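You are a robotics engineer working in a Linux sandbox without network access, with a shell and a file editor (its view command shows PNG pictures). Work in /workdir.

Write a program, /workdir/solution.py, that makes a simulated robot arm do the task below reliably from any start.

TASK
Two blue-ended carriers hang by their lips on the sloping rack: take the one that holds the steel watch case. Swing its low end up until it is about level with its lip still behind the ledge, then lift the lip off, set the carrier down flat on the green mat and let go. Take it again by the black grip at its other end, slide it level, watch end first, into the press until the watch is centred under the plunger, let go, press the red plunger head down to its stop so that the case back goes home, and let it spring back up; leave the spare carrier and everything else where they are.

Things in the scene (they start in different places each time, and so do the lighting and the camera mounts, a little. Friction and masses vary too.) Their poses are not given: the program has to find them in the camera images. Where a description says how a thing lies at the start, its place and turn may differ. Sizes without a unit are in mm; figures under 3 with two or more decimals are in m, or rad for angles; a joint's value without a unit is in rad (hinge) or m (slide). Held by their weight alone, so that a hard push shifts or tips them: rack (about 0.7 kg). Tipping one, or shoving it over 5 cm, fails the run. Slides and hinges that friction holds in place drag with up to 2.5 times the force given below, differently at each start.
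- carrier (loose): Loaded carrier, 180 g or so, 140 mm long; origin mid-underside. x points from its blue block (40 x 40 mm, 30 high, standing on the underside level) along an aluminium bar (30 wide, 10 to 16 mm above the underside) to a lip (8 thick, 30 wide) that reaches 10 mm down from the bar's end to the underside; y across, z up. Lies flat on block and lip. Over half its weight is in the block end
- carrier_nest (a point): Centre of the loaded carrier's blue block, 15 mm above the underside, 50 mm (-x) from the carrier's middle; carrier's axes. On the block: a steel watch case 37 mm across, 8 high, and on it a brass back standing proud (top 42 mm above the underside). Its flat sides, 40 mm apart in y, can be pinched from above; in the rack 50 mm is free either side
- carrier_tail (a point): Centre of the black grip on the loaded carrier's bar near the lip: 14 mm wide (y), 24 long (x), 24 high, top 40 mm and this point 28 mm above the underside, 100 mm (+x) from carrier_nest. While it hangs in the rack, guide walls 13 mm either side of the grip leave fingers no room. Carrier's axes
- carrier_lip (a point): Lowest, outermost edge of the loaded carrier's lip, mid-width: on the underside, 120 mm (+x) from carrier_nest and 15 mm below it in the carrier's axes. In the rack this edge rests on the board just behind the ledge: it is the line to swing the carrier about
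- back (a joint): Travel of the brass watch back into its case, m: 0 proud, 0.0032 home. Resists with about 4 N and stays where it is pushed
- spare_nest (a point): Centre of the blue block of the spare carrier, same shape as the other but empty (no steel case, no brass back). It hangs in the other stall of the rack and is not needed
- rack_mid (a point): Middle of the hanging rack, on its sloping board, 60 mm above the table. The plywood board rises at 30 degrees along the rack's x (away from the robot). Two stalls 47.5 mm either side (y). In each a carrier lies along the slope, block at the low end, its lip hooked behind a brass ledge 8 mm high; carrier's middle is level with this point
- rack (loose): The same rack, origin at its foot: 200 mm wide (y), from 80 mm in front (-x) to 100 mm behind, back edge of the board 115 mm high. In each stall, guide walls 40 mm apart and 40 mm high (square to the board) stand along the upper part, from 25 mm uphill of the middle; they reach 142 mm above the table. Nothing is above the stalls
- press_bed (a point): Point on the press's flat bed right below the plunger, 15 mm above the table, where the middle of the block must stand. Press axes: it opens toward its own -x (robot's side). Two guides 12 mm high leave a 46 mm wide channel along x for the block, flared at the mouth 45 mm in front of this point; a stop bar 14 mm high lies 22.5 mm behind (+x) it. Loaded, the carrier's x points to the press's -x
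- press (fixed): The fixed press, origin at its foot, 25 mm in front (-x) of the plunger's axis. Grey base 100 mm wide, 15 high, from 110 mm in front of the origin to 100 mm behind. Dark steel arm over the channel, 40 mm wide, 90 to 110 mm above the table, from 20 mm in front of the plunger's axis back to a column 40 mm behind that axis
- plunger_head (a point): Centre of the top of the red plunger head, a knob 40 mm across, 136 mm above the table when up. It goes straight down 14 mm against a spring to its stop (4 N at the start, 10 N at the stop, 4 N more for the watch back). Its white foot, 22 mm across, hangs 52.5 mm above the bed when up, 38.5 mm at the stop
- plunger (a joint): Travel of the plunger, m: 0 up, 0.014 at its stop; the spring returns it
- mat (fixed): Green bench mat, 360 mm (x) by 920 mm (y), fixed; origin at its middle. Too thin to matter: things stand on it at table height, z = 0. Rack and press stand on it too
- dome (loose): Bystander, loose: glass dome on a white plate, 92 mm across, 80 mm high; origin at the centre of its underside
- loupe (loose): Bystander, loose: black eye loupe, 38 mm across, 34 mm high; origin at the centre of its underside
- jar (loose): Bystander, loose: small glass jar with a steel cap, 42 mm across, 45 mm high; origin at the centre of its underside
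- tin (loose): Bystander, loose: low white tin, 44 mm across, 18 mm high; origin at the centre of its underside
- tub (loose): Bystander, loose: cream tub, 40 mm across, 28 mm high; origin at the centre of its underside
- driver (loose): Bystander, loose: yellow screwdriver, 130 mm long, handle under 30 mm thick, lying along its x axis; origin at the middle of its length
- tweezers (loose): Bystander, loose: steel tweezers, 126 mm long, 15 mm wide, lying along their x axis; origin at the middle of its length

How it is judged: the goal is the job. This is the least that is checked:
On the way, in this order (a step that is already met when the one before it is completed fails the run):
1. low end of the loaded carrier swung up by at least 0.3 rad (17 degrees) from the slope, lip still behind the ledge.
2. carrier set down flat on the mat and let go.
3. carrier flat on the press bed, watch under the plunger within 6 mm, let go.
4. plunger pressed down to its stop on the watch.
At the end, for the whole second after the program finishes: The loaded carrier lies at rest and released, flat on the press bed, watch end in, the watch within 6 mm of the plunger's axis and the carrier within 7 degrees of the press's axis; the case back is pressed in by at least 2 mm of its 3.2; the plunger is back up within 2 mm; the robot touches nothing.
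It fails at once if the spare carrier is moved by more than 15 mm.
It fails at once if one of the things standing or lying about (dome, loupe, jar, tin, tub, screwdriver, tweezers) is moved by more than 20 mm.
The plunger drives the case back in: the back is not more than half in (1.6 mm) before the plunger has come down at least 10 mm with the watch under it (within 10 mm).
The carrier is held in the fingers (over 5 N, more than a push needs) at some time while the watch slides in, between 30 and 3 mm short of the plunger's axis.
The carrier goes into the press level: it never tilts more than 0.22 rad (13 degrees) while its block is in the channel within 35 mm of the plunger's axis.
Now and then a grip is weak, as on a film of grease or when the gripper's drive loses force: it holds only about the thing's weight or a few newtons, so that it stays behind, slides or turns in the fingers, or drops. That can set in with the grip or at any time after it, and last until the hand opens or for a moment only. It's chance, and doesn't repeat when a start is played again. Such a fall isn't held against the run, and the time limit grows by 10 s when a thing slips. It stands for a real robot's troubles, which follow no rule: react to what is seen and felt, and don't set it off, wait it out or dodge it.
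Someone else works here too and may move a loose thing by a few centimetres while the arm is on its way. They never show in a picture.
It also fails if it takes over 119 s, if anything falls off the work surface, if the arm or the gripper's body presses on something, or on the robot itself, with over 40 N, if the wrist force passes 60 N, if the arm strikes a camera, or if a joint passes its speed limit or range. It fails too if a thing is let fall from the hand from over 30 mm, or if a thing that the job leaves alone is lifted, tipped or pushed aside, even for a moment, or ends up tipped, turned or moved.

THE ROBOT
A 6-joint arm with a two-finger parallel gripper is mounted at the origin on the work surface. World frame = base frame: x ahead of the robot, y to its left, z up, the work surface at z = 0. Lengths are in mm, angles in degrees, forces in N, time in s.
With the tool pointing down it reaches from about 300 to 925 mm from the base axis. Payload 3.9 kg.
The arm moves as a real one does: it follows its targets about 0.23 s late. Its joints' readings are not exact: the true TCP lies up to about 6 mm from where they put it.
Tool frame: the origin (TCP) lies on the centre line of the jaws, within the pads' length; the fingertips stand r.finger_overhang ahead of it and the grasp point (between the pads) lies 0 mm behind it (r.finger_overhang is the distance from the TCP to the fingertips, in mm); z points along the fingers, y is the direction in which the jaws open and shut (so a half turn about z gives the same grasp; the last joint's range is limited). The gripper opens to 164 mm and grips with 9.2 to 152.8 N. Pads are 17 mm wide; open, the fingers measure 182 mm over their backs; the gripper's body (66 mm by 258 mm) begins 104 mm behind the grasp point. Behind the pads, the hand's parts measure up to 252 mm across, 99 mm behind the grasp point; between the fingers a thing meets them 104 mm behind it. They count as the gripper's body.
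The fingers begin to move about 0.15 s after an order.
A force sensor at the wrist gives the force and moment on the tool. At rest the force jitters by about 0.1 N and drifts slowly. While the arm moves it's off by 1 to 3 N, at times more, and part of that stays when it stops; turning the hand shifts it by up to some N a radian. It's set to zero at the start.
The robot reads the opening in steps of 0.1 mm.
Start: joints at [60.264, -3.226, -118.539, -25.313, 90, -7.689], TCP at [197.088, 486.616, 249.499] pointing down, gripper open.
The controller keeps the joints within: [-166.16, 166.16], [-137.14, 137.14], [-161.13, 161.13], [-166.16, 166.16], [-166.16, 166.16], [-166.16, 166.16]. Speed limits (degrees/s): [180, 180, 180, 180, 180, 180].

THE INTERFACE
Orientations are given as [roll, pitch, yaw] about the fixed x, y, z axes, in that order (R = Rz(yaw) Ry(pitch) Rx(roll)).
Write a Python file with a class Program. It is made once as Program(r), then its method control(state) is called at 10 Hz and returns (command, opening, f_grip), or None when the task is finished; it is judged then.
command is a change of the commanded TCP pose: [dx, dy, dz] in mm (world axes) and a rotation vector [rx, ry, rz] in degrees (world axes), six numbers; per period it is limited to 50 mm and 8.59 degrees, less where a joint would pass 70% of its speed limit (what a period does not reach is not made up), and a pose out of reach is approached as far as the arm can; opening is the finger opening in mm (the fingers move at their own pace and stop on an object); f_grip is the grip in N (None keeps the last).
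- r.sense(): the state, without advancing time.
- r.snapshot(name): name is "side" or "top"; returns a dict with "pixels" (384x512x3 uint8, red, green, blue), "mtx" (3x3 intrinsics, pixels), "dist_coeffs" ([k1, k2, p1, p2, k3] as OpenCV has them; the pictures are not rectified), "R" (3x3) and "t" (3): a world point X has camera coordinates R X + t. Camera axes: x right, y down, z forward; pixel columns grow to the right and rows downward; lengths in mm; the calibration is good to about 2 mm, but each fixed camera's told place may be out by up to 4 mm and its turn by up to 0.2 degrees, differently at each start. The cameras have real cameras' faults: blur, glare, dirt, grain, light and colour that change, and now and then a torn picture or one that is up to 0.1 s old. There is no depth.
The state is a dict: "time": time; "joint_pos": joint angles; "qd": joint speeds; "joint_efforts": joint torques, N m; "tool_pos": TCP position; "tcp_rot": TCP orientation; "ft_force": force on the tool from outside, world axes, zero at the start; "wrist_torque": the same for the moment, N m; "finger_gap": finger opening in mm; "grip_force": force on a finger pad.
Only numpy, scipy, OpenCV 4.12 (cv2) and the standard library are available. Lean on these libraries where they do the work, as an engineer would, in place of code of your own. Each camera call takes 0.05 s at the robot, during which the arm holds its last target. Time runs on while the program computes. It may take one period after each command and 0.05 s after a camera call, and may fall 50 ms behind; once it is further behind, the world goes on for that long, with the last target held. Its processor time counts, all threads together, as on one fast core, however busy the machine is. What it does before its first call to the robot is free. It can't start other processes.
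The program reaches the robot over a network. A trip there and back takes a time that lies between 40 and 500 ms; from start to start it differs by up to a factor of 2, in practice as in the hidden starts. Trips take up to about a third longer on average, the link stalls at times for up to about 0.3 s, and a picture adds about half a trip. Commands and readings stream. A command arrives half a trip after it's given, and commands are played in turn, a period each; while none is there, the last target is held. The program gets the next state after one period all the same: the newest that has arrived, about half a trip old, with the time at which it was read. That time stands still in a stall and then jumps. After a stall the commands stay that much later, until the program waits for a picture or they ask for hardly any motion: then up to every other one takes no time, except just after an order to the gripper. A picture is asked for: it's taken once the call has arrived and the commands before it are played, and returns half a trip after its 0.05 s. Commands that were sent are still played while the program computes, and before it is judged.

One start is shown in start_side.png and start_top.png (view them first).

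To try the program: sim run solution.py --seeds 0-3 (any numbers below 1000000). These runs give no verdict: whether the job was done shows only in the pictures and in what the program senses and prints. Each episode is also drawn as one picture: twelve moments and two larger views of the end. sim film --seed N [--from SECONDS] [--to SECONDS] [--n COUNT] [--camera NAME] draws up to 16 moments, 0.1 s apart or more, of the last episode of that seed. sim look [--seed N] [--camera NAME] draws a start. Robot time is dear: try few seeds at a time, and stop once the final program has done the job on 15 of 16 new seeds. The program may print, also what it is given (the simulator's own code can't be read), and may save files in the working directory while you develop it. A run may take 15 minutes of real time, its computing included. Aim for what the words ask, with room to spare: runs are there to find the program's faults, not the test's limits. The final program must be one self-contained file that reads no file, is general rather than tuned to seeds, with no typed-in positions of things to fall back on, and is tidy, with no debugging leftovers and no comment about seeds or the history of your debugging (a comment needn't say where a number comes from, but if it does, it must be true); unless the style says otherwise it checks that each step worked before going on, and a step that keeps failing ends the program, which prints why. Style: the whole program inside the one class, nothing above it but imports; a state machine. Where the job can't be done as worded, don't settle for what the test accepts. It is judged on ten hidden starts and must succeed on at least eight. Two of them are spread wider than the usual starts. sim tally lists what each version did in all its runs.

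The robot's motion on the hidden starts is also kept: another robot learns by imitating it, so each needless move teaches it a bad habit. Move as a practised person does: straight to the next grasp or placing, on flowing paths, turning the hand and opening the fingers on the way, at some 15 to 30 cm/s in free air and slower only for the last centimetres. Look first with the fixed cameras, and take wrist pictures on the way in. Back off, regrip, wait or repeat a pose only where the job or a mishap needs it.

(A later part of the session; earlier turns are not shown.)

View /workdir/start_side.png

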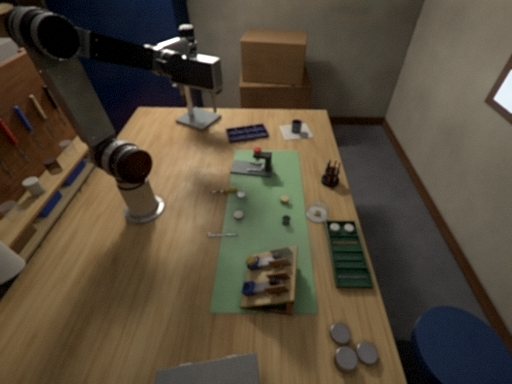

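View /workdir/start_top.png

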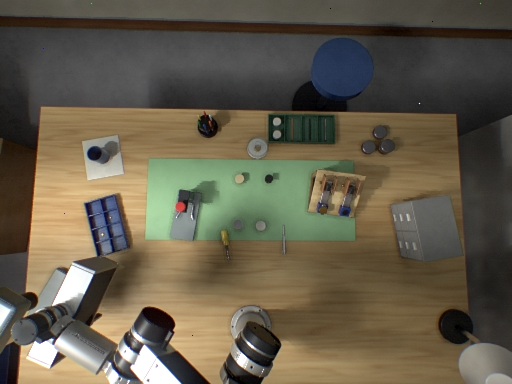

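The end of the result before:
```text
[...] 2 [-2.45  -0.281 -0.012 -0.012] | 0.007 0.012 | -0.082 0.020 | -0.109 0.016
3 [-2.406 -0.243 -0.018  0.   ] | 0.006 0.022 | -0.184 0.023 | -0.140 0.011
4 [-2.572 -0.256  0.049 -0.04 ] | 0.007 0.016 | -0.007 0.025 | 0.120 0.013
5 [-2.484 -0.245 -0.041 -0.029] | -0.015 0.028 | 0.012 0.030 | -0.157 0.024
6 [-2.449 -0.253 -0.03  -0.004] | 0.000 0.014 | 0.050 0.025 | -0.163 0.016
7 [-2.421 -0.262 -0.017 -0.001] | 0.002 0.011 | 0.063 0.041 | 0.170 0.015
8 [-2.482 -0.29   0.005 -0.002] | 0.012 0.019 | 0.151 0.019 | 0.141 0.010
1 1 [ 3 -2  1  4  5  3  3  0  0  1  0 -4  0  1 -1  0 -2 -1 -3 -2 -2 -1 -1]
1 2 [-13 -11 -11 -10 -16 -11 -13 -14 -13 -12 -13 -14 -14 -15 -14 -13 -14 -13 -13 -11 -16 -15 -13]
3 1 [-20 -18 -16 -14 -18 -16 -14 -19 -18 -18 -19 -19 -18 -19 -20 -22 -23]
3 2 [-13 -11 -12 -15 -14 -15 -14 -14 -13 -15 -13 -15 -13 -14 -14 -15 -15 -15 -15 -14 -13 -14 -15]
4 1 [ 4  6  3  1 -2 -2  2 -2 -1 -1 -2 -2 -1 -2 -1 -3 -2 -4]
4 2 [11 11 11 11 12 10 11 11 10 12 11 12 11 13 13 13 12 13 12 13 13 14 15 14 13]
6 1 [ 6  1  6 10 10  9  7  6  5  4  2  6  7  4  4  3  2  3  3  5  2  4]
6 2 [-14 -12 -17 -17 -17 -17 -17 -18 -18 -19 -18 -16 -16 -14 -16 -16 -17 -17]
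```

```bash
cd /workdir/dev; cat > t9.py <<'E'
from lib import *
import glob
def rows(a,b):
    f=lambda i:cv2.Sobel(np.log(cv2.GaussianBlur(i.astype(np.float32).mean(2),(0,0),1)+10),-1,1,0)
    a,b=f(a),f(b);out=[]
    for r in range(100,290,16):
        m=cv2.matchTemplate(b[r-3:r+19],a[r:r+16,30:-30],cv2.TM_CCOEFF_NORMED);out.append(cv2.minMaxLoc(m)[3][0]-30)
    return out
for s in range(9):
    pics=load(s)['pics'];ref=pickle.load(open(f'start/s{s}.pkl','rb'))
    for k,p in enumerate(pics):
        o=rows(ref[p['cam']]['pixels'],p['shot']['pixels'])
        if np.count_nonzero(o)>1: print(s,k,p['cam'],o)
for f in sorted(glob.glob('look/*.png')):
    i=np.log(cv2.imread(f).astype(np.float32).mean(2)+10);d=np.abs(np.diff(i,axis=0)).mean(1);z=d/ (np.convolve(d,[1,1,0,0,0,1,1],'same')/4)
    if z[3:-3].max()>1.7: print(f,z[3:-3].argmax()+3,z[3:-3].max())
# insertion check
def both(short): return P.model(P.press_parts()+P.carrier_parts(P.frame(-short,0,15,180)))
over=P.model(P.press_parts()[2:5])
for s in range(9):
    d=[view(p) for p in load(s)['pics']];press=d[1]['vars']['press'];out=[]
    for v in d[4:6]:
        pr=P.fit(both(0),press,v,P.SHIFT)['pose'] if v['cam']=='side' else press
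        win=(np.zeros(2,int),np.array([512,384]));v['hidden']=v['hidden']|(P.draw(over,pr,v,win,1)>0)
        for sh in(0,8,-4):
            c=P.fit(P.carrier_model,pr@P.frame(-sh,0,15,180),v,np.r_[2*pr[:3,0],0,0,0][None],behind=d[0] if v['cam']=='top' else None)
            out.append((np.linalg.inv(pr)@c['pose'])[0,3])
    print(s,np.array(out),pr[:2,3]-press[:2,3])
E
OPENBLAS_NUM_THREADS=1 python3 t9.py
```

```text
0 2 top [0, 0, 0, 0, 0, 0, 1, 0, 0, 0, 0, -1]
0 3 top [0, 0, 0, 0, 0, 0, 1, 0, 0, 0, 0, -1]
0 4 top [0, 0, 0, 0, 0, 0, 1, 0, 0, 0, 0, -1]
0 5 side [0, 0, 0, -1, 0, 0, 0, 0, 0, 1, 0, 0]
1 5 side [18, 0, 0, 0, -1, 0, 0, 0, 0, 0, 0, 0]
look/side_0.png 107 3.8531008533682223
look/side_11.png 109 3.2722965116369664
look/side_13.png 111 2.7262397176621342
look/side_14.png 110 3.304268408877852
look/side_15.png 110 3.46849899637439
look/side_16.png 107 3.938991546487403
look/side_17.png 108 2.8444979543786797
look/side_18.png 39 1.901704511392684
look/side_19.png 278 1.7399299804207118
look/side_2.png 102 4.871007373525462
look/side_21.png 110 3.4321209824641037
look/side_22.png 116 3.3051251447207064
look/side_23.png 108 3.8982117016406117
look/side_3.png 107 3.792896989155805
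look/side_5.png 251 1.8165526817537556
look/side_7.png 43 1.8357399272634305
look/side_8.png 110 4.138081405826142
look/top_0.png 116 8.572369240331646
look/top_1.png 122 3.1310528922407492
look/top_10.png 117 1.7602686249441115
look/top_11.png 150 2.3245960911159833
look/top_12.png 244 2.2216855402073588
look/top_13.png 114 2.1818131840438686
look/top_14.png 78 2.3649793692784424
look/top_15.png 116 2.2794796642354793
look/top_16.png 118 1.843833408761504
look/top_17.png 13 1.9021507323730218
look/top_18.png 113 1.9839933709202808
look/top_19.png 119 9.714815535303357
look/top_20.png 241 3.326831321929129
look/top_21.png 87 6.405747163502805
look/top_22.png 114 2.3067167835622504
look/top_23.png 72 2.2895939469800473
look/top_3.png 145 1.8873679841604638
look/top_4.png 36 5.8375570110195545
look/top_5.png 115 8.346061154681411
look/top_6.png 118 2.5830713394408997
look/top_7.png 33 1.930624558645488
look/top_9.png 122 1.8890853838345394
0 [ 2.3 -2.8  3.5  0.8  0.7  0.9] [-3.  -4.7]
1 [ 3.9 -1.4  4.3  3.  -1.6  5.7] [  6.8 -10.3]
2 [ 0.  -8.   4.   1.7  1.6  1.7] [4.8 1. ]
3 [ 0.  -8.   4.   0.4  0.5  0.4] [ 4.3 -1.4]
4 [ 0.  -8.   4.   2.2  2.2  2.1] [ 0.7 -7.3]
5 [ 1.9  0.5  2.1  0.1 -1.1  0.8] [ 1.  -3.4]
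6 [ 0.  -8.   4.   4.   3.8  4. ] [ 4.3 -0.1]
7 [  4.8 -14.9   4.5   8.5   4.8   9.9] [-3.3  6.3]
8 [ 0.  -8.   4.   1.2  0.4  1.5] [ 1.7 -2.4]
```

```bash
cd /workdir/dev; cat > t10.py <<'E'
from lib import *
np.set_printoptions(precision=2)
def parts(short):
    pp=P.press_parts()
    for p in pp[2:5]: p['layer']+=5
    for p in pp[5:]+pp[1:2]: p['layer']=3
    return pp+P.carrier_parts(P.frame(-short,0,15,180))
S=(-8,-4,0,4,8,12,16,24,36);M=[P.model(parts(s)) for s in S]
for s in range(9):
    d=load(s)['pics'];v=view(d[5]);press=d[1]['vars']['press'];t=time.process_time()
    sc,pr=P.search(M[2],v,[press[:2,3]],[P.yaw_of(press)],(16,16))
    e=np.array([P.fit(m,pr,v,P.SHIFT)['error'] for m in M]); dt=(time.process_time()-t)/9
    n=np.array([P.search(m,v,[P.fit(M[2],pr,v,P.SHIFT)['pose'][:2,3]],[P.yaw_of(press)],(3,3))[0] for m in M])
    print(s,e/e.min(),n,'%.2f'%dt)
E
OPENBLAS_NUM_THREADS=1 python3 t10.py
```

```text
0 [1.08 1.02 1.   1.06 1.18 1.31 1.4  1.41 1.3 ] [0.72 0.72 0.72 0.71 0.7  0.69 0.67 0.65 0.63] 0.08
1 [1.03 1.01 1.   1.02 1.07 1.1  1.12 1.07 1.08] [0.42 0.42 0.42 0.41 0.4  0.4  0.4  0.39 0.37] 0.05
2 [1.05 1.   1.01 1.09 1.17 1.26 1.31 1.28 1.18] [0.64 0.64 0.64 0.63 0.62 0.61 0.6  0.59 0.57] 0.07
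3 [1.06 1.01 1.   1.   1.03 1.08 1.13 1.15 1.08] [0.37 0.37 0.37 0.37 0.37 0.36 0.35 0.34 0.32] 0.05
4 [1.05 1.   1.01 1.03 1.05 1.11 1.18 1.18 1.13] [0.46 0.47 0.47 0.46 0.46 0.45 0.44 0.42 0.41] 0.06
5 [1.08 1.02 1.   1.06 1.11 1.16 1.23 1.25 1.21] [0.7  0.71 0.71 0.7  0.7  0.69 0.68 0.65 0.63] 0.07
6 [1.01 1.   1.02 1.08 1.16 1.2  1.2  1.17 1.11] [0.74 0.74 0.73 0.73 0.72 0.71 0.7  0.68 0.66] 0.07
7 [1.02 1.03 1.02 1.04 1.08 1.09 1.08 1.04 1.  ] [0.38 0.38 0.38 0.38 0.37 0.37 0.36 0.35 0.35] 0.05
8 [1.08 1.   1.01 1.06 1.13 1.22 1.28 1.24 1.12] [0.62 0.62 0.62 0.61 0.6  0.59 0.58 0.56 0.55] 0.07
```

```bash
cd /workdir; cp solution.py dev/v1.py; python3 - <<'E'
s=open('solution.py').read()
def rep(a,b):
    global s
    assert a in s,a
    s=s.replace(a,b)
def between(a,b,new):
    global s
    i=s.index(a);j=s.index(b,i); s=s[:i]+new+s[j:]
between("    BLOCK_GRASP, TAIL_GRASP","    CLUTTER",'''    BLOCK_GRASP = (8.0, 0.0, 24.0)                 # TCP in the carrier's frame, close to its centre of mass
    TAIL_GRASP = (TAIL, 0.0, 34.5)
    FIRM_GRIP, GRIP, LIGHT_GRIP = 60.0, 28.0, 10.0  # a grip that can slip keeps contact forces low
''')
rep("    MAX_TRIES = 4\n","    MAX_TRIES = 5\n")
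rep("    STIFFNESS = 21.0 ","    HAND_MOMENT = 0.25                             # kg m, of the hand about the force sensor\n    STIFFNESS = 21.0 ")
between("        self.carrier_model =","    def control(",'''        self.seated_models = [self.model(self.press_parts() + self.carrier_parts(self.frame(-short, 0, self.BED, 180)))
                              for short in (0, 12, 26)]
        self.carrier_model = self.model(self.carrier_parts())
        self.hand_model = self.model(self.hand_parts())
        self.now = self.sent = self.trail = self.free = None
        self.held = None            # width of what the fingers should be holding
        self.unladen = None         # wrist moment without the carrier, while its weight is being watched
        self.rested = False         # whether the carrier has lain on the mat
        self.opening, self.grip = 76.0, self.GRIP
        self.bias = np.zeros(2)     # where the top camera sees the hand, less where the arm says it is
        self.recent = []
        self.machine = self.run()

''')
rep('''        if self.sent is None:
            self.rest_at(self.reading())
''','''        if not self.recent or state["time"] > self.recent[-1]["time"] + 0.04:
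            self.recent = self.recent[-5:] + [state]
        if self.sent is None:
            self.start = self.reading()
            self.rest_at(self.start)
''')
between("    def survey(self):","    def note(self",'''    def survey(self):
        """Find the rack, the loaded stall, the press and the free parts of the mat."""
        self.first = view = self.look("top")
        centres, yaws = [(570, y) for y in range(-440, 441, 220)], range(-35, 36, 10)
        rack_score, rack = self.search(self.rack_models[1], view, centres, yaws, (200, 120))
        press_score, press = self.search(self.press_model, view, centres, yaws, (200, 120))
        self.press = self.fit(self.press_model, press, view, self.PLANAR)["pose"]
        rack = self.fit(self.rack_models[1], rack, view, self.PLANAR)["pose"]
        brass = {side: self.warmth(view, rack @ self.stall(side), self.WATCH) for side in (-1, 1)}
        self.note("survey", rack_score, press_score, brass[1], brass[-1])
        if min(rack_score, press_score) < 0.3 or abs(brass[1] - brass[-1]) < 6:
            print("The rack, its watch or the press is not clear in the picture.")
            yield from self.hold(5)
            return "survey"
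        self.side = max(brass, key=brass.get)
        self.rack = rack if self.side == 1 else self.fit(self.rack_models[-1], rack, view, self.PLANAR)["pose"]
        self.map_table(view)
        return "reach_rack"

    def reach_rack(self):
        """Fly to just above the block, then see where the hand is and whether the rack has been moved."""
        self.carrier = self.hanging()
        yaw = self.choose_block_grasp()
        self.opening = 76.0
        yield from self.fly(self.hand_for(self.carrier @ self.frame(-15, 0, 55), yaw), self.NEAR)
        view = yield from self.stop_and_look()
        moved = self.track_rack(view)
        self.map_table(view)
        press = self.fit(self.press_model, self.press, view, self.PLANAR)["pose"]
        self.note("press", press, self.press)
        return "reach_rack" if moved else "take_block"

    def take_block(self):
        yield from self.descend_and_close(self.BLOCK_WIDTH, self.GRIP, self.choose_spot)
        return "unhook"

    def unhook(self):
        """Swing the block up about the lip until level, lift the lip off the ledge and draw it out."""
        lip = self.carrier @ self.frame(self.LIP)
        swing = [lip @ self.frame(1.5 * part, 0, 1.5 * part, pitch=self.SLOPE * part) @ self.frame(-self.LIP)
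                 for part in np.linspace(0, 1, 7)]
        yield from self.follow([self.hand_for(pose) for pose in swing], 55)
        for back, up, speed in (0, 3, 15), (0, 24, 70), (40, 48, 130):
            yield from self.move(self.hand_for(swing[-1] @ self.frame(-back, 0, up)), speed)
        return "lay_down"

    def lay_down(self):
        """Carry the carrier to the free spot, set it down and let go."""
        yield from self.fly(self.hand_for(self.spot @ self.frame(z=15), self.spot_yaw), 120)
        yield from self.set_down(self.spot)
        return "reach_tail"

    def reach_tail(self):
        """Move over the black grip and see that the carrier lies where it should."""
        yaw = self.choose_tail_grasp()
        above = self.hand_for(self.carrier @ self.frame(z=31), yaw)
        yield from self.move(np.r_[self.goal[:2], max(self.goal[2], above[2]), self.goal[3:]], 150)
        self.opening = 50.0
        yield from self.fly(above, self.NEAR)
        view = yield from self.stop_and_look()
        if not self.in_channel(self.carrier):
            seen = self.fit(self.carrier_model, self.carrier, view, self.PLANAR, behind=self.first)["pose"]
            self.note("carrier", seen, self.carrier, self.shows_watch(view, seen))
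            if self.apart(seen, self.carrier) > 14 or not self.shows_watch(view, seen):
                raise InterruptedError("the carrier is not lying where it was")
            if abs(self.unwrap(self.yaw_of(seen) - self.yaw_of(self.carrier), 0)) > 5:
                self.carrier = seen
            self.carrier = self.nudge(self.carrier, np.r_[seen[:3, 3] - self.carrier[:3, 3], 0, 0, 0])
        return "take_tail"

    def take_tail(self):
        """Grip, and lift far enough to feel that the watch end comes along."""
        unladen = yield from self.descend_and_close(self.TAIL_WIDTH, self.FIRM_GRIP)
        if self.in_channel(self.carrier):
            return "slide_in"
        start = self.goal
        yield from self.move(start + [0, 0, 8, 0, 0], 80)
        yield from self.move(start + [0, 0, 40, 0, 0], 55)
        for _ in range(12):
            if self.recent[-3]["tool_pos"][2] > start[2] + 3:
                break
            yield self.step(self.goal + [0, 0, 2, 0, 0])
        self.unladen = unladen
        self.note("weight", self.weight_moment())
        if self.weight_moment() < self.LEAST_MOMENT:
            print("The watch end did not come up: taking a new grip.")
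            self.unladen = None
            yield from self.set_down(self.carrier, 8)
            return "reach_tail"
        if not self.rested:
            self.choose_spot()
            return "lay_down"
        return "reach_press"

    def reach_press(self):
        """Bring the watch end before the mouth of the channel and see how the carrier lies in the hand."""
        yield from self.fly(self.hand_for(self.loaded(82, 30), self.press_yaw), 150)
        yield from self.move(self.hand_for(self.loaded(66, 17)), self.NEAR)
        view = yield from self.stop_and_look()
        yield from self.hold(1)
        expected = self.frame(*self.goal) @ np.linalg.inv(self.grasp)
        seen = self.fit(self.carrier_model, expected, view, self.SHIFT, behind=self.first)["pose"]
        self.note("held", seen, expected, self.shows_watch(view, seen), self.weight_moment())
        if self.apart(seen, expected) > 10 or not self.shows_watch(view, seen):
            raise InterruptedError("the carrier has shifted in the fingers")
        self.grasp = np.linalg.inv(seen) @ self.frame(*self.goal)
        return "slide_in"

    def slide_in(self):
        """Slide the carrier level along the channel, just clear of the bed, and let go."""
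        self.unladen, self.grip = None, self.GRIP
        short = self.shortfall(self.frame(*self.goal) @ np.linalg.inv(self.grasp))
        for stage, speed in (60, 50), (10, 50), (0.5, 30):
            yield from self.move(self.hand_for(self.loaded(min(stage, short), 4)), speed)
        yield from self.set_down(self.loaded(0.5, 0))
        return "check_seat"

    def check_seat(self):
        """While the fingers open, see from the side that the watch stands under the plunger."""
        view = self.look("side")
        _, press = self.search(self.seated_models[0], view, [self.press[:2, 3]], [self.yaw_of(self.press)], (16, 16))
        errors = []
        for model in self.seated_models:
            yield self.step(self.goal + [0, 0, 12, 0, 0])
            errors.append(self.fit(model, press, view, self.SHIFT)["error"])
        self.note("seat", *(errors / errors[0]))
        if min(errors) < 0.96 * errors[0]:
            raise InterruptedError("the watch seems short of the plunger")
        return "push_plunger"

    def push_plunger(self):
        """Push the knob down with the closed fingertips until it is felt to stand on its stop."""
        top = self.KNOB + self.r.finger_overhang

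        def over(x, z):
            return np.r_[self.apply(self.press, [x, 0, z]), min(self.press_yaws(), key=lambda yaw: abs(yaw - self.goal[3])), 0]

        self.opening, self.grip = 0.0, self.LIGHT_GRIP
        if self.goal[2] > top:
            yield from self.fly(over(-20, top + 25), 150)
        else:
            yield from self.follow([over(-90, 115), over(-60, top + 20), over(-15, top + 25)], 170)
        yield from self.follow([over(0, top + 16), over(0, top + 8)], np.array([70, 35]))
        stiffness = self.STIFFNESS * (540 / np.linalg.norm(self.press[:2, 3])) ** 2
        floor, free, touch = top - 8, [], None
        for _ in range(100):
            z, force = self.now["tool_pos"][2], self.now["ft_force"][2]
            if touch is None:
                zero = np.median([f for _, f in free[-5:]] or [force])
                if z < top + 10 and force - zero > 2.5:
                    touch = z + np.clip((force - zero - self.PRELOAD) / self.SPRING, 0.2, max(0.2, free[-1][0] - z))
                    floor = touch - self.STROKE - 0.4 - self.PUSH / stiffness
                free.append((z, force))
            elif force - zero > self.PUSH:
                break
            descent = np.clip(self.goal[2] - floor, 1 / stiffness, 1.0 if touch is None else 1.6)
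            yield self.step(self.goal - [0, 0, descent, 0, 0])
        self.note("pressed", touch, touch - z, force - zero)
        home = touch is not None and touch - z > self.STROKE - 2 and force - zero > self.PUSH
        self.rest_at(self.sent)
        yield from self.follow([over(0, top + 5), over(0, top + 35)], np.array([50, 120]))
        if not home:
            raise InterruptedError("the plunger was not felt to reach its stop")
        yield from self.hold(5)
        return "done"

    def recover(self):
        """After a mishap, put down a carrier that is still in the fingers, or else go and find it."""
        width, self.held, self.unladen = self.held, None, None
        yield from self.hold(9)
        self.rest_at(self.reading() if np.linalg.norm(self.reading() - self.goal) > 8 else self.goal)
        if width is not None and self.now["finger_gap"] > 8:
            self.held = self.now["finger_gap"]
            if self.held < width - 2:       # it has slid down, and hangs by the watch
                self.grasp = self.frame(z=22) @ self.grasp
            return "lay_down_hanging"
        self.opening = max(self.now["finger_gap"] + 15, 30.0)
        yield from self.hold(2)
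        return "find_carrier"

    def lay_down_hanging(self):
        """Lower a carrier that may hang at any angle along an arc about its free end, so that it unfolds flat."""
        self.choose_spot()
        by_tail = self.grasp[0, 3] > self.LIP / 2
        free_end = self.spot @ self.frame(-20 if by_tail else self.LIP)
        flat = self.hand_for(self.spot, self.spot_yaw)
        arm = self.apply(np.linalg.inv(free_end), flat[:3])
        arc = [np.r_[self.apply(free_end @ self.frame(pitch=-angle if by_tail else angle), arm) + [0, 0, 8], flat[3:]]
               for angle in np.linspace(70, 0, 8)]
        yield from self.fly(arc[0] + [0, 0, 15, 0, 0], self.NEAR, dangling=True)
        yield from self.follow(arc, 70)
        yield from self.set_down(self.spot, 8)
        return "find_carrier"

    def find_carrier(self):
        """Draw back, look for the carrier all over the table and go on from the way it lies."""
        yield from self.fly(np.r_[self.goal[:2], max(self.goal[2], 170), self.goal[3], 0], 150)
        for _ in range(3):
            yield from self.hold(6)
            view = self.look("top")
            carrier = self.locate_carrier(view)
            if carrier is not None:
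                break
            yield from self.fly(self.start, 150)
        else:
            raise RuntimeError("the carrier is not to be seen lying upright")
        self.note("found", carrier)
        self.carrier = carrier
        if self.apart(carrier, self.hanging()) < 7:
            return "reach_rack"
        if self.apart(carrier, self.loaded(0, 0)) < 4:
            return "push_plunger"
        outline = self.apply(carrier, [(x, y, 0) for x in np.linspace(-20, self.LIP, 15) for y in (-15, 15)])
        fingers = self.apply(carrier, [(self.TAIL, y, 0) for y in range(-35, 36, 5)])
        on_mat = self.at(self.free, outline).all()
        self.rested |= on_mat
        if (on_mat and self.at(self.free, fingers).all()) or np.linalg.norm(carrier[:2, 3] - self.press[:2, 3]) < 75:
            return "reach_tail"
        return "pick_up"

    def pick_up(self):
        """Take a carrier that lies in an awkward place by its block, to set it down on the mat."""
        yaw = self.choose_block_grasp()
        self.opening = 62.0
        yield from self.fly(self.hand_for(self.carrier @ self.frame(z=50), yaw), self.NEAR)
        yield from self.stop_and_look()
        yield from self.descend_and_close(self.BLOCK_WIDTH, self.GRIP)
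        yield from self.move(self.goal + [0, 0, 45, 0, 0], self.NEAR)
        return "lay_down_hanging"

''')
between("    def step(self, hand)","    def hold(",'''    def step(self, hand):
        """Add one period's pose to the path and return the smoothed target, unless the grip has failed."""
        if self.held is not None and self.now["finger_gap"] < self.held - 2:
            raise InterruptedError("the carrier has slipped in the fingers")
        if self.unladen is not None and self.weight_moment() < self.LEAST_MOMENT:
            raise InterruptedError("the watch end has swung down")
        self.trail = np.vstack([self.trail[1:], hand])
        return self.SMOOTHING @ self.trail

    def wrist_moment(self):
        """Recent moment about the jaws' axis, N m, less what the hand's own weight and acceleration cause."""
        times = np.array([state["time"] for state in self.recent])
        hands = np.array([self.pose_of(state) for state in self.recent])
        speeds = np.diff(hands[:, :3] @ [0, 0, 150, 1], axis=0) / np.diff(times)[:, None] / 1000
        spans = (times[2:] - times[:-2]) / 2
        pull = np.diff(speeds, axis=0) / spans[:, None] + [0, 0, 9.81]
        torques = np.array([state["wrist_torque"] for state in self.recent[1:-1]])
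        torques = torques - self.HAND_MOMENT * np.cross(hands[1:-1, :3, 2], pull)
        return np.average(np.sum(torques * hands[1:-1, :3, 1], axis=1), weights=spans)

    def weight_moment(self):
        """How strongly the watch end is felt to weigh on a hand that holds the black grip."""
        return (self.unladen - self.wrist_moment()) * np.sign(self.grasp[0, 0])

''')
rep('''        roll, pitch, yaw = self.now["tcp_rot"]
        pose = self.frame(*self.now["tool_pos"], yaw, pitch, roll) @ self.frame(roll=180)
        hand = self.flatten(pose, self''','''        hand = self.flatten(self.pose_of(self.now), self''')
rep('''    def reading(self):''','''    def pose_of(self, state):
        return self.frame(*state["tool_pos"], *state["tcp_rot"][::-1]) @ self.frame(roll=180)

    def reading(self):''')
rep("def fly(self, hand, landing_speed):","def fly(self, hand, landing_speed, dangling=False):")
rep('''        heights = cv2.dilate(self.heights''','''        if dangling:
            outline = np.vstack([outline, [(x, y, -self.LIP - 5) for x in (-30, 0, 30) for y in (-20, 20)]])
        heights = cv2.dilate(self.heights''')
between("    def close_on(","    # ------------------------------------------------------------------ planning",'''    def descend_and_close(self, width, grip, meanwhile=None):
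        """Go down into the grasp and close the fingers. Returns the wrist moment from just before."""
        yield from self.follow([self.hand_for(self.carrier @ self.frame(z=z)) for z in (26, 8, 0)], np.array([self.NEAR, 80, 50]))
        yield from self.hold(4)
        unladen = self.wrist_moment()
        self.opening, self.grip = 0.0, grip
        yield from self.hold(1)
        if meanwhile:
            meanwhile()
        for _ in range(18):
            yield from self.hold(1)
            gap, force = self.now["finger_gap"], self.now["grip_force"]
            if abs(gap - width) < 2 and force > grip / 2:
                self.held = width
                return unladen
            if gap < width - 2:
                break
        raise InterruptedError(f"the fingers closed to {gap:.1f} mm with {force:.0f} N instead of {width:.0f} mm")

    def set_down(self, place, doubt=4):
        """Lower the carrier, easing the grip to limit the force, until it is felt to stand; then let go."""
        yield from self.move(self.hand_for(place @ self.frame(z=doubt)), 40)
        level = self.hand_for(place)[2]
        free = []
        while True:
            force = self.now["ft_force"][2]
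            if self.now["tool_pos"][2] > level + doubt or not free:
                free.append(force)
            elif force - np.median(free[-4:]) > 5:
                break
            if self.sent[2] < level + doubt - 2.5:
                self.grip = self.LIGHT_GRIP
            if self.goal[2] < level - doubt - 2:
                print("The fingers slide on the carrier without a clear touch: letting go.")
                break
            yield self.step(self.goal - [0, 0, np.clip(self.goal[2] - level + 1, 0.25, 4 / doubt), 0, 0])
        self.note("down", self.now["tool_pos"][2] - level, self.sent[2] - level)
        self.rest_at(self.sent)
        self.opening, self.held = self.held + 22, None
        self.carrier, self.rested = place, self.rested or place is self.spot
        yield from self.hold(2)

''')
rep('''    def hand_for(self''','''    def shortfall(self, carrier):
        return -(np.linalg.inv(self.press) @ carrier)[0, 3]

    def in_channel(self, carrier):
        short = self.shortfall(carrier)
        return short < 50 and self.apart(carrier, self.loaded(short, 0)) < 15

    def resting(self, x, y, yaw):
        """The pose in which an upright carrier lies on the table, the press's base or the rack's board."""
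        flat, along = self.frame(x, y, 0, yaw), np.arange(-20, self.LIP + 1, 4)
        line = self.apply(flat, np.c_[along, 0 * along, 0 * along])
        u, v, _ = self.apply(np.linalg.inv(self.press), line).T
        ground = np.where((np.abs(u + 30) < 105) & (np.abs(v) < 55), self.BED, 0)
        u, v, _ = self.apply(np.linalg.inv(self.rack), line).T
        ground = np.where((np.abs(u - 11) < 84) & (np.abs(v) < 100), 60 + u * np.tan(np.radians(self.SLOPE)), ground)
        ground = ground - 10 * ((along > 20) & (along < self.LIP - 8))
        a, b = np.meshgrid(np.flatnonzero(along <= 20), np.flatnonzero(along > 20))
        slopes = (ground[b] - ground[a]) / (along[b] - along[a])
        best = np.argmax(ground[a] + slopes * (23 - along[a]))
        slope, support = slopes.flat[best], a.flat[best]
        return self.frame(x, y, ground[support] - slope * along[support], yaw, -np.degrees(np.arctan(slope)))

    def hand_for(self''')
rep('''        tail = self.frame(self.TAIL, 0, self.TAIL_GRASP)
        outside''','''        tail = self.frame(*self.TAIL_GRASP)
        outside''')
rep("        tail = self.frame(self.TAIL, 0, self.TAIL_GRASP)\n        body","        tail, ends = self.frame(*self.TAIL_GRASP), self.press_yaws()\n        body")
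rep("grasp = self.frame(self.TAIL, 0, self.TAIL_GRASP)","grasp = self.frame(*self.TAIL_GRASP)")
rep("def ways_to_press(self, carrier_yaw):","def ways_to_press(self, carrier_yaw, ends):")
rep("for end in self.press_ends for","for end in ends for")
rep("self.ways_to_press(self.yaw_of(turned))","self.ways_to_press(self.yaw_of(turned), ends)")
rep("ways = [way for way in self.ways_to_press(self.yaw_of(self.carrier)) if np.isclose(way[0], choices).any()]","ways = self.ways_to_press(self.yaw_of(self.carrier), self.press_yaws())\n        ways = [way for way in ways if np.isclose(way[0], choices).any()]")
between("        for lean in np.arange","    def choose_tail_grasp",'''        for lean in np.arange(0, self.SLOPE + 1, 5):
            grasp = self.frame(*self.BLOCK_GRASP, pitch=lean)
            poses = [self.carrier @ self.frame(-15, 0, z) @ grasp for z in (0, 55)]
            if all(self.joints(self.flatten(pose, 0))[0] < self.ELBOW_RANGE for pose in poses):
                break
        ways = self.ways_to_press(self.yaw_of(self.carrier), self.press_yaws())
        yaw = min(self.yaw_choices(poses[0]),
                  key=lambda yaw: abs(yaw - self.goal[3]) + 2 * min(abs(start - yaw) for start, _ in ways))
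        self.grasp = grasp @ self.frame(yaw=yaw - self.yaw_of(self.carrier))
        return yaw

''')
between("    def stop_and_look(","    def robot_masks(",'''    def stop_and_look(self):
        """Come to rest, take a picture and put the hand's pose right by where it is seen."""
        yield from self.hold(6)
        for _ in range(3):
            view, told = self.look("top"), self.reading()
            seen = self.fit(self.hand_model, self.frame(*told), view, self.SHIFT, behind=self.first, mask="arm")
            shift = seen["pose"][:2, 3] - told[:2]
            self.note("hand", shift, self.bias + shift, seen["error"], told - self.goal)
            if np.linalg.norm(self.bias + shift) < 18:
                self.bias = self.bias + shift
                self.rest_at((self.goal if np.linalg.norm(told - self.goal) < 5 else told) + np.r_[shift, 0, 0, 0])
                return view
        raise RuntimeError("the hand is not seen where the arm says it is")

    def track_rack(self, view):
        """Take the rack's pose anew if it has been moved, and say whether it has."""
        model, yaws = self.rack_models[self.side], self.yaw_of(self.rack) + np.arange(-18, 19, 6)
        _, rough = self.search(model, view, [self.rack[:2, 3]], yaws, (70, 70))
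        self.note("rack", _, rough, self.rack)
        if self.apart(rough, self.rack) < 3:
            return False
        seen = self.fit(model, rough, view, self.PLANAR)["pose"]
        self.note("rack fit", seen)
        if self.apart(seen, self.rack) < 5:
            return False
        print("The rack has been moved.")
        self.rack = seen
        return True

    def locate_carrier(self, view):
        """The loaded carrier's pose, wherever it lies upright and in plain view; else None."""
        self.track_rack(view)
        spare = self.project(view, self.apply(self.rack @ self.stall(-self.side), self.carrier_model["points"]))
        cv2.fillConvexPoly(view["hidden"], cv2.convexHull(np.rint(spare).astype(np.int32)), 1)
        centres = [(x, y) for x in (400, 660) for y in (-370, 0, 370)]
        _, rough = self.search(self.carrier_model, view, centres, range(0, 360, 12), (140, 195))
        for pose in self.hanging(), self.loaded(0, 0), self.loaded(20, 0), rough:
            if pose is None:
                continue
            for _ in range(2):
                block = self.apply(pose, [0, 0, 30])
                for _ in range(3):
                    offset = self.apply(pose, [0, 0, 30]) - pose[:3, 3]
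                    sight = (view["eye"] - block) / (view["eye"][2] - block[2])
                    x, y, _ = block + sight * (pose[2, 3] + offset[2] - block[2]) - offset
                    pose = self.resting(x, y, self.yaw_of(pose))
                pose = self.fit(self.carrier_model, pose, view, self.PLANAR)["pose"]
            if self.shows_watch(view, pose):
                return pose
        return None

''')
between("    def brassiness(","    def window(",'''    def warmth(self, view, carrier, points):
        """Red less blue at points of a carrier."""
        red, _, blue = self.sample(view, view["image"], self.apply(carrier, [points])).mean((0, 1))
        return red - blue

    def shows_watch(self, view, carrier):
        """Whether the brass back is seen with the block's blue corners around it."""
        corners = self.sample(view, view["image"], self.apply(carrier, [self.CORNERS]))[0]
        blue = np.median(corners[:, 2] - corners[:, 1])
        contrast = self.warmth(view, carrier, self.WATCH) - self.warmth(view, carrier, self.CORNERS)
        self.note("watch", blue, contrast)
        return blue > -15 and contrast > 15

''')
rep("    CELL = 5.0\n","""    WATCH = [(x, y, 40) for x in range(-9, 10, 3) for y in range(-9, 10, 3)]
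    CORNERS = [(x, y, 28) for x in (-17, 17) for y in (-17, 17)]

    CELL = 5.0
""")
rep("    CLUTTER =","""    LEAST_MOMENT = 0.05                            # N m; held level by the black grip the carrier gives about 0.14
    PRELOAD, SPRING, PUSH = 3.7, 0.43, 22.0        # plunger: N, N/mm, and more than spring and watch back resist
    CLUTTER =""")
between("    def hand_parts(","    # ------------------------------------------------------------------ seeing",'''    def hand_parts(self):
        """The gripper's housing and its two dark side panels."""
        panels = [self.box(x - 0.1, x + 0.1, -118, 118, 124, 241, self.BLACK) for x in (-32, 32)]
        return [self.box(-32, 32, -127.5, 127.5, 116, 241, self.STEEL)] + panels

''')
rep('''self.STEEL, 1),
                 self.box(40, 70, -20, 20, self.BED, 90, self.BLACK, 2),
                 self.box(-20, 70, -20, 20, 90, 110, self.BLACK, 3),
                 self.disc(20, 122, self.KNOB, self.RED, 4)]''','''self.STEEL, 3),
                 self.box(40, 70, -20, 20, self.BED, 90, self.BLACK, 6),
                 self.box(-20, 70, -20, 20, 90, 110, self.BLACK, 7),
                 self.disc(20, 122, self.KNOB, self.RED, 8)]''')
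rep("self.STEEL, 1, guide","self.STEEL, 3, guide")
rep("self.now = self.sent = self.trail = self.free = None","self.now = self.sent = self.trail = self.free = self.spot = None")
open('solution.py','w').write(s)
E
cd dev; for s in 1 2 4 6; do python3 tr.py $s 18 26 | grep slide_ | awk 'NR>14 && NR%3==0' | cut -c1-110; echo; done | head -60; cd ..; OPENBLAS_NUM_THREADS=1 python3 - <<'E'
import sys; sys.path.insert(0,'dev')
from lib import *
for s in range(9):
    d=load(s)['pics'];v=[view(p) for p in d]; out=[]
    P.note=lambda *a: out.append(np.array(a[1:])) if a[0]=='watch' else None
    P.first=v[0]
    for k in('rack','press'): setattr(P,k,d[1]['vars'][k])
    P.side=int(d[1]['vars']['side']); P.shows_watch(v[0],P.hanging()); P.shows_watch(v[0],P.rack@P.stall(-P.side)); P.shows_watch(v[2],d[3]['vars']['carrier']); P.shows_watch(v[3],d[3]['vars']['carrier'])
    print(s,out); t=time.process_time()
    for i in (0,2,3):
        c=P.locate_carrier(v[i]); print('    ',None if c is None else P.flatten(c,0),end='')
    print(P.flatten(P.hanging(),0),P.flatten(d[3]['vars']['carrier'],0),(time.process_time()-t)/3)
E
```

```text
22.59 slide_ 53.0 340.4 412.0 54.65 F [ 0.14 -1.62 -1.79] T [ 0.05 -0.23 -0.03] 13.7 60
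22.97 slide_ 52.9 357.9 411.6 53.64 F [-0.27 -1.71 -1.49] T [ 0.02 -0.15 -0.02] 13.7 60
23.27 slide_ 51.0 373.2 410.8 53.50 F [ 0.10 -1.50 -1.77] T [-0.01 -0.15 -0.01] 13.7 60
23.56 slide_ 48.4 386.2 410.1 53.50 F [ 0.19 -1.55 -2.16] T [ 0.00 -0.14 -0.03] 13.7 60
23.84 slide_ 47.4 394.4 409.7 53.32 F [-0.37 -0.94 -1.80] T [-0.01 -0.11 -0.03] 13.7 60
24.15 slide_ 46.8 396.9 409.4 51.51 F [ 0.36 -1.20 -0.63] T [ 0.01 -0.07 -0.02] 13.9 10
24.49 slide_ 46.4 398.1 410.2 49.86 F [ 1.39 -0.39  7.24] T [ 0.19 -0.30 -0.05] 13.9 10

21.02 slide_ 53.0 379.6 -203.4 54.49 F [ 0.08 -1.13 -1.62] T [ 0.01 -0.14  0.01] 13.7 60
21.45 slide_ 52.9 399.9 -209.0 53.57 F [ 0.50  0.04 -1.82] T [ 0.01 -0.11  0.00] 13.7 60
21.66 slide_ 51.0 409.6 -211.7 53.51 F [ 0.63  0.04 -1.23] T [ 0.01 -0.12 -0.00] 13.7 60
22.03 slide_ 48.4 424.7 -215.9 53.45 F [-0.35  0.30 -1.52] T [ 0.02 -0.11  0.00] 13.7 60
22.30 slide_ 47.4 431.1 -217.8 53.09 F [-0.01 -0.25 -1.57] T [ 0.02 -0.10  0.00] 13.7 60
22.64 slide_ 46.8 432.9 -218.3 50.80 F [0.49 0.24 0.42] T [-0.02  0.02  0.03] 13.9 10
22.95 slide_ 46.4 433.8 -218.9 49.37 F [ 1.69 -0.40  6.52] T [-0.15 -0.30  0.02] 13.9 10

21.42 slide_ 53.0 464.5 -187.5 54.64 F [-0.15  1.11 -1.99] T [ 0.03  0.15 -0.02] 13.7 60
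21.73 slide_ 52.9 476.8 -190.0 53.69 F [-0.43  0.58 -1.39] T [ 0.00  0.10 -0.01] 13.7 60
21.95 slide_ 51.0 487.3 -192.1 53.55 F [-0.53  0.70 -0.97] T [ 0.02  0.11 -0.00] 13.7 60
22.36 slide_ 48.4 506.1 -196.0 53.52 F [ 0.63  0.98 -1.94] T [ 0.02  0.10 -0.00] 13.7 60
22.65 slide_ 47.4 514.6 -197.7 53.28 F [ 0.13  0.88 -1.64] T [ 0.00  0.09 -0.01] 13.7 60
22.95 slide_ 46.8 516.5 -198.1 51.45 F [ 0.34  0.84 -1.12] T [0.03 0.02 0.01] 13.9 10
23.21 slide_ 46.2 517.4 -198.5 49.98 F [-0.37  1.08  0.88] T [ 0.08 -0.05  0.02] 13.9 10
23.43 slide_ 46.0 518.1 -198.9 49.52 F [-1.79  0.88  8.93] T [0.19 0.37 0.01] 13.9 10

20.62 slide_ 53.0 453.6 -326.0 55.36 F [3.23 0.79 7.55] T [-0.01  0.33  0.01] 13.6 60
20.88 slide_ 52.9 461.8 -327.9 54.88 F [3.26 0.72 7.38] T [-0.02  0.26  0.01] 13.6 60
21.19 slide_ 51.0 476.3 -331.1 54.92 F [3.24 0.76 6.72] T [-0.01  0.29  0.02] 13.6 60
21.49 slide_ 48.4 490.4 -334.1 54.92 F [3.31 0.40 7.32] T [-0.02  0.28  0.03] 13.6 60
21.79 slide_ 47.4 501.1 -336.4 54.88 F [2.75 0.43 7.61] T [0.00 0.33 0.03] 13.6 60
22.12 slide_ 46.8 504.3 -336.7 52.50 F [1.21 1.28 0.31] T [ 0.23  0.18 -0.04] 13.9 10
22.39 slide_ 46.4 504.6 -336.8 50.32 F [ 9.28 -1.59 12.73] T [-0.55 -2.18  0.06] 13.9 10

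0 [array([-17.8,  36.6], dtype=float32), array([ 3.6, 11.1], dtype=float32), array([-15.1,  49.1], dtype=float32), array([-42.3,  -0.4], dtype=float32)]
     [ 610.6 -398.6   15.   146.4   -0. ]The rack has been moved.
     None     [ 533.8 -389.4   18.   100.1    8.5][538.6 332.5  35.  -18.2 -30. ] [561.4 -30.2   0.  -84.   -0. ] 1.0984871766666666
1 [array([ 2.3, 56.5], dtype=float32), array([13.1,  9.1], dtype=float32), array([-0.1, 95.1], dtype=float32), array([-44.4,   0.3], dtype=float32)]
     [ 454.7 -267.4   35.2   12.2  -30. ]     [484.   65.7   0.   92.4  -0. ]     [ 435.4  421.2   17.8 -147.8    7.9][ 454.5 -267.6   35.    13.   -30. ] [484.1  65.8   0.   93.   -0. ] 0.9461963706666667
2 [array([-1.3, 90.2], dtype=float32), array([23.7, 17.6], dtype=float32), array([  4.2, 128. ], dtype=float32), array([-40.6,  -2.4], dtype=float32)]
     [490.  167.5  34.1  -8.1 -30. ]     [ 537.7 -271.6   15.   168.9   -0. ]     [ 536.4 -269.6   15.   161.5   -0. ][491.4 166.7  35.  -12.4 -30. ] [521.4  17.6   0.  -82.4  -0. ] 0.7050737210000001
3 [array([ 5.9, 72. ], dtype=float32), array([20.9, 17.9], dtype=float32), array([  0.3, 104.4], dtype=float32), array([-37.2,   0.9], dtype=float32)]
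     [ 424.5 -199.2   35.     2.6  -30. ]     [ 685.9  228.7   15.  -169.    -0. ]     [685.1 228.7  15.  175.5  -0. ][ 424.5 -199.2   35.     2.4  -30. ] [522.2   5.3   0.   82.4  -0. ] 0.8193285789999999
4 [array([-11.8,  65.1], dtype=float32), array([ 4.8, 11.2], dtype=float32), array([-1.2, 85.9], dtype=float32), array([-44. ,  -0.3], dtype=float32)]
     [598.7 146.   34.9 -13.2 -30. ]     [ 627.9 -233.4   15.   179.4   -0. ]     [ 622.4 -231.2   15.   161.3   -0. ][598.8 145.4  35.  -13.  -30. ] [ 620.9  -14.8    0.  -103.    -0. ] 0.8820819796666667
5 [array([ 9.7, 55.8], dtype=float32), array([13.7,  9.7], dtype=float32), array([-1.2, 83.3], dtype=float32), array([-47.6,  -0.2], dtype=float32)]
     [528.5 243.8  35.1 -10.  -30. ]     [540.5 -21.4   0.  -92.8  -0. ]     [ 517.  -363.1   15.   165.5   -0. ][528.  242.4  35.  -12.1 -30. ] [540.5 -21.4   0.  -92.1  -0. ] 0.9893761973333332
6 [array([  7.1, 129.5], dtype=float32), array([16.2,  8.2], dtype=float32), array([-1.5, 97.3], dtype=float32), array([-47.8,   1. ], dtype=float32)]
     [454.  316.   34.3 -15.1 -30. ]     [ 610.7 -383.9   15.   175.1   -0. ]     [ 541.1 -349.4   18.   170.5    8.5][454.8 314.7  35.  -14.  -30. ] [ 553.4    0.7    0.  -104.    -0. ] 0.8735875036666663
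7 [array([ 7.6, 67.8], dtype=float32), array([18.2, 10.5], dtype=float32), array([ -3.1, 108.2], dtype=float32), array([-46.1,  -0.2], dtype=float32)]
     [ 486.7 -290.5   34.9   -6.2  -30. ]     [ 532.3  326.3   15.  -170.6   -0. ]     [ 532.   325.7   15.  -162.1   -0. ][ 486.9 -290.2   35.    -7.2  -30. ] [523.8   4.2   0.   92.8  -0. ] 0.9175381233333333
8 [array([  5.7, 101.1], dtype=float32), array([39.4, 23.9], dtype=float32), array([ -1. , 115.1], dtype=float32), array([ 0.4, -1.3], dtype=float32)]
     [445.8 213.9  33.7  -0.9 -30. ]     [ 665.7 -184.9   15.  -178.6   -0. ]     [ 667.  -183.    15.   165.4   -0. ][447.9 213.5  35.   -2.8 -30. ] [ 442.8 -170.6    0.   -93.5   -0. ] 0.8993062193333342
```

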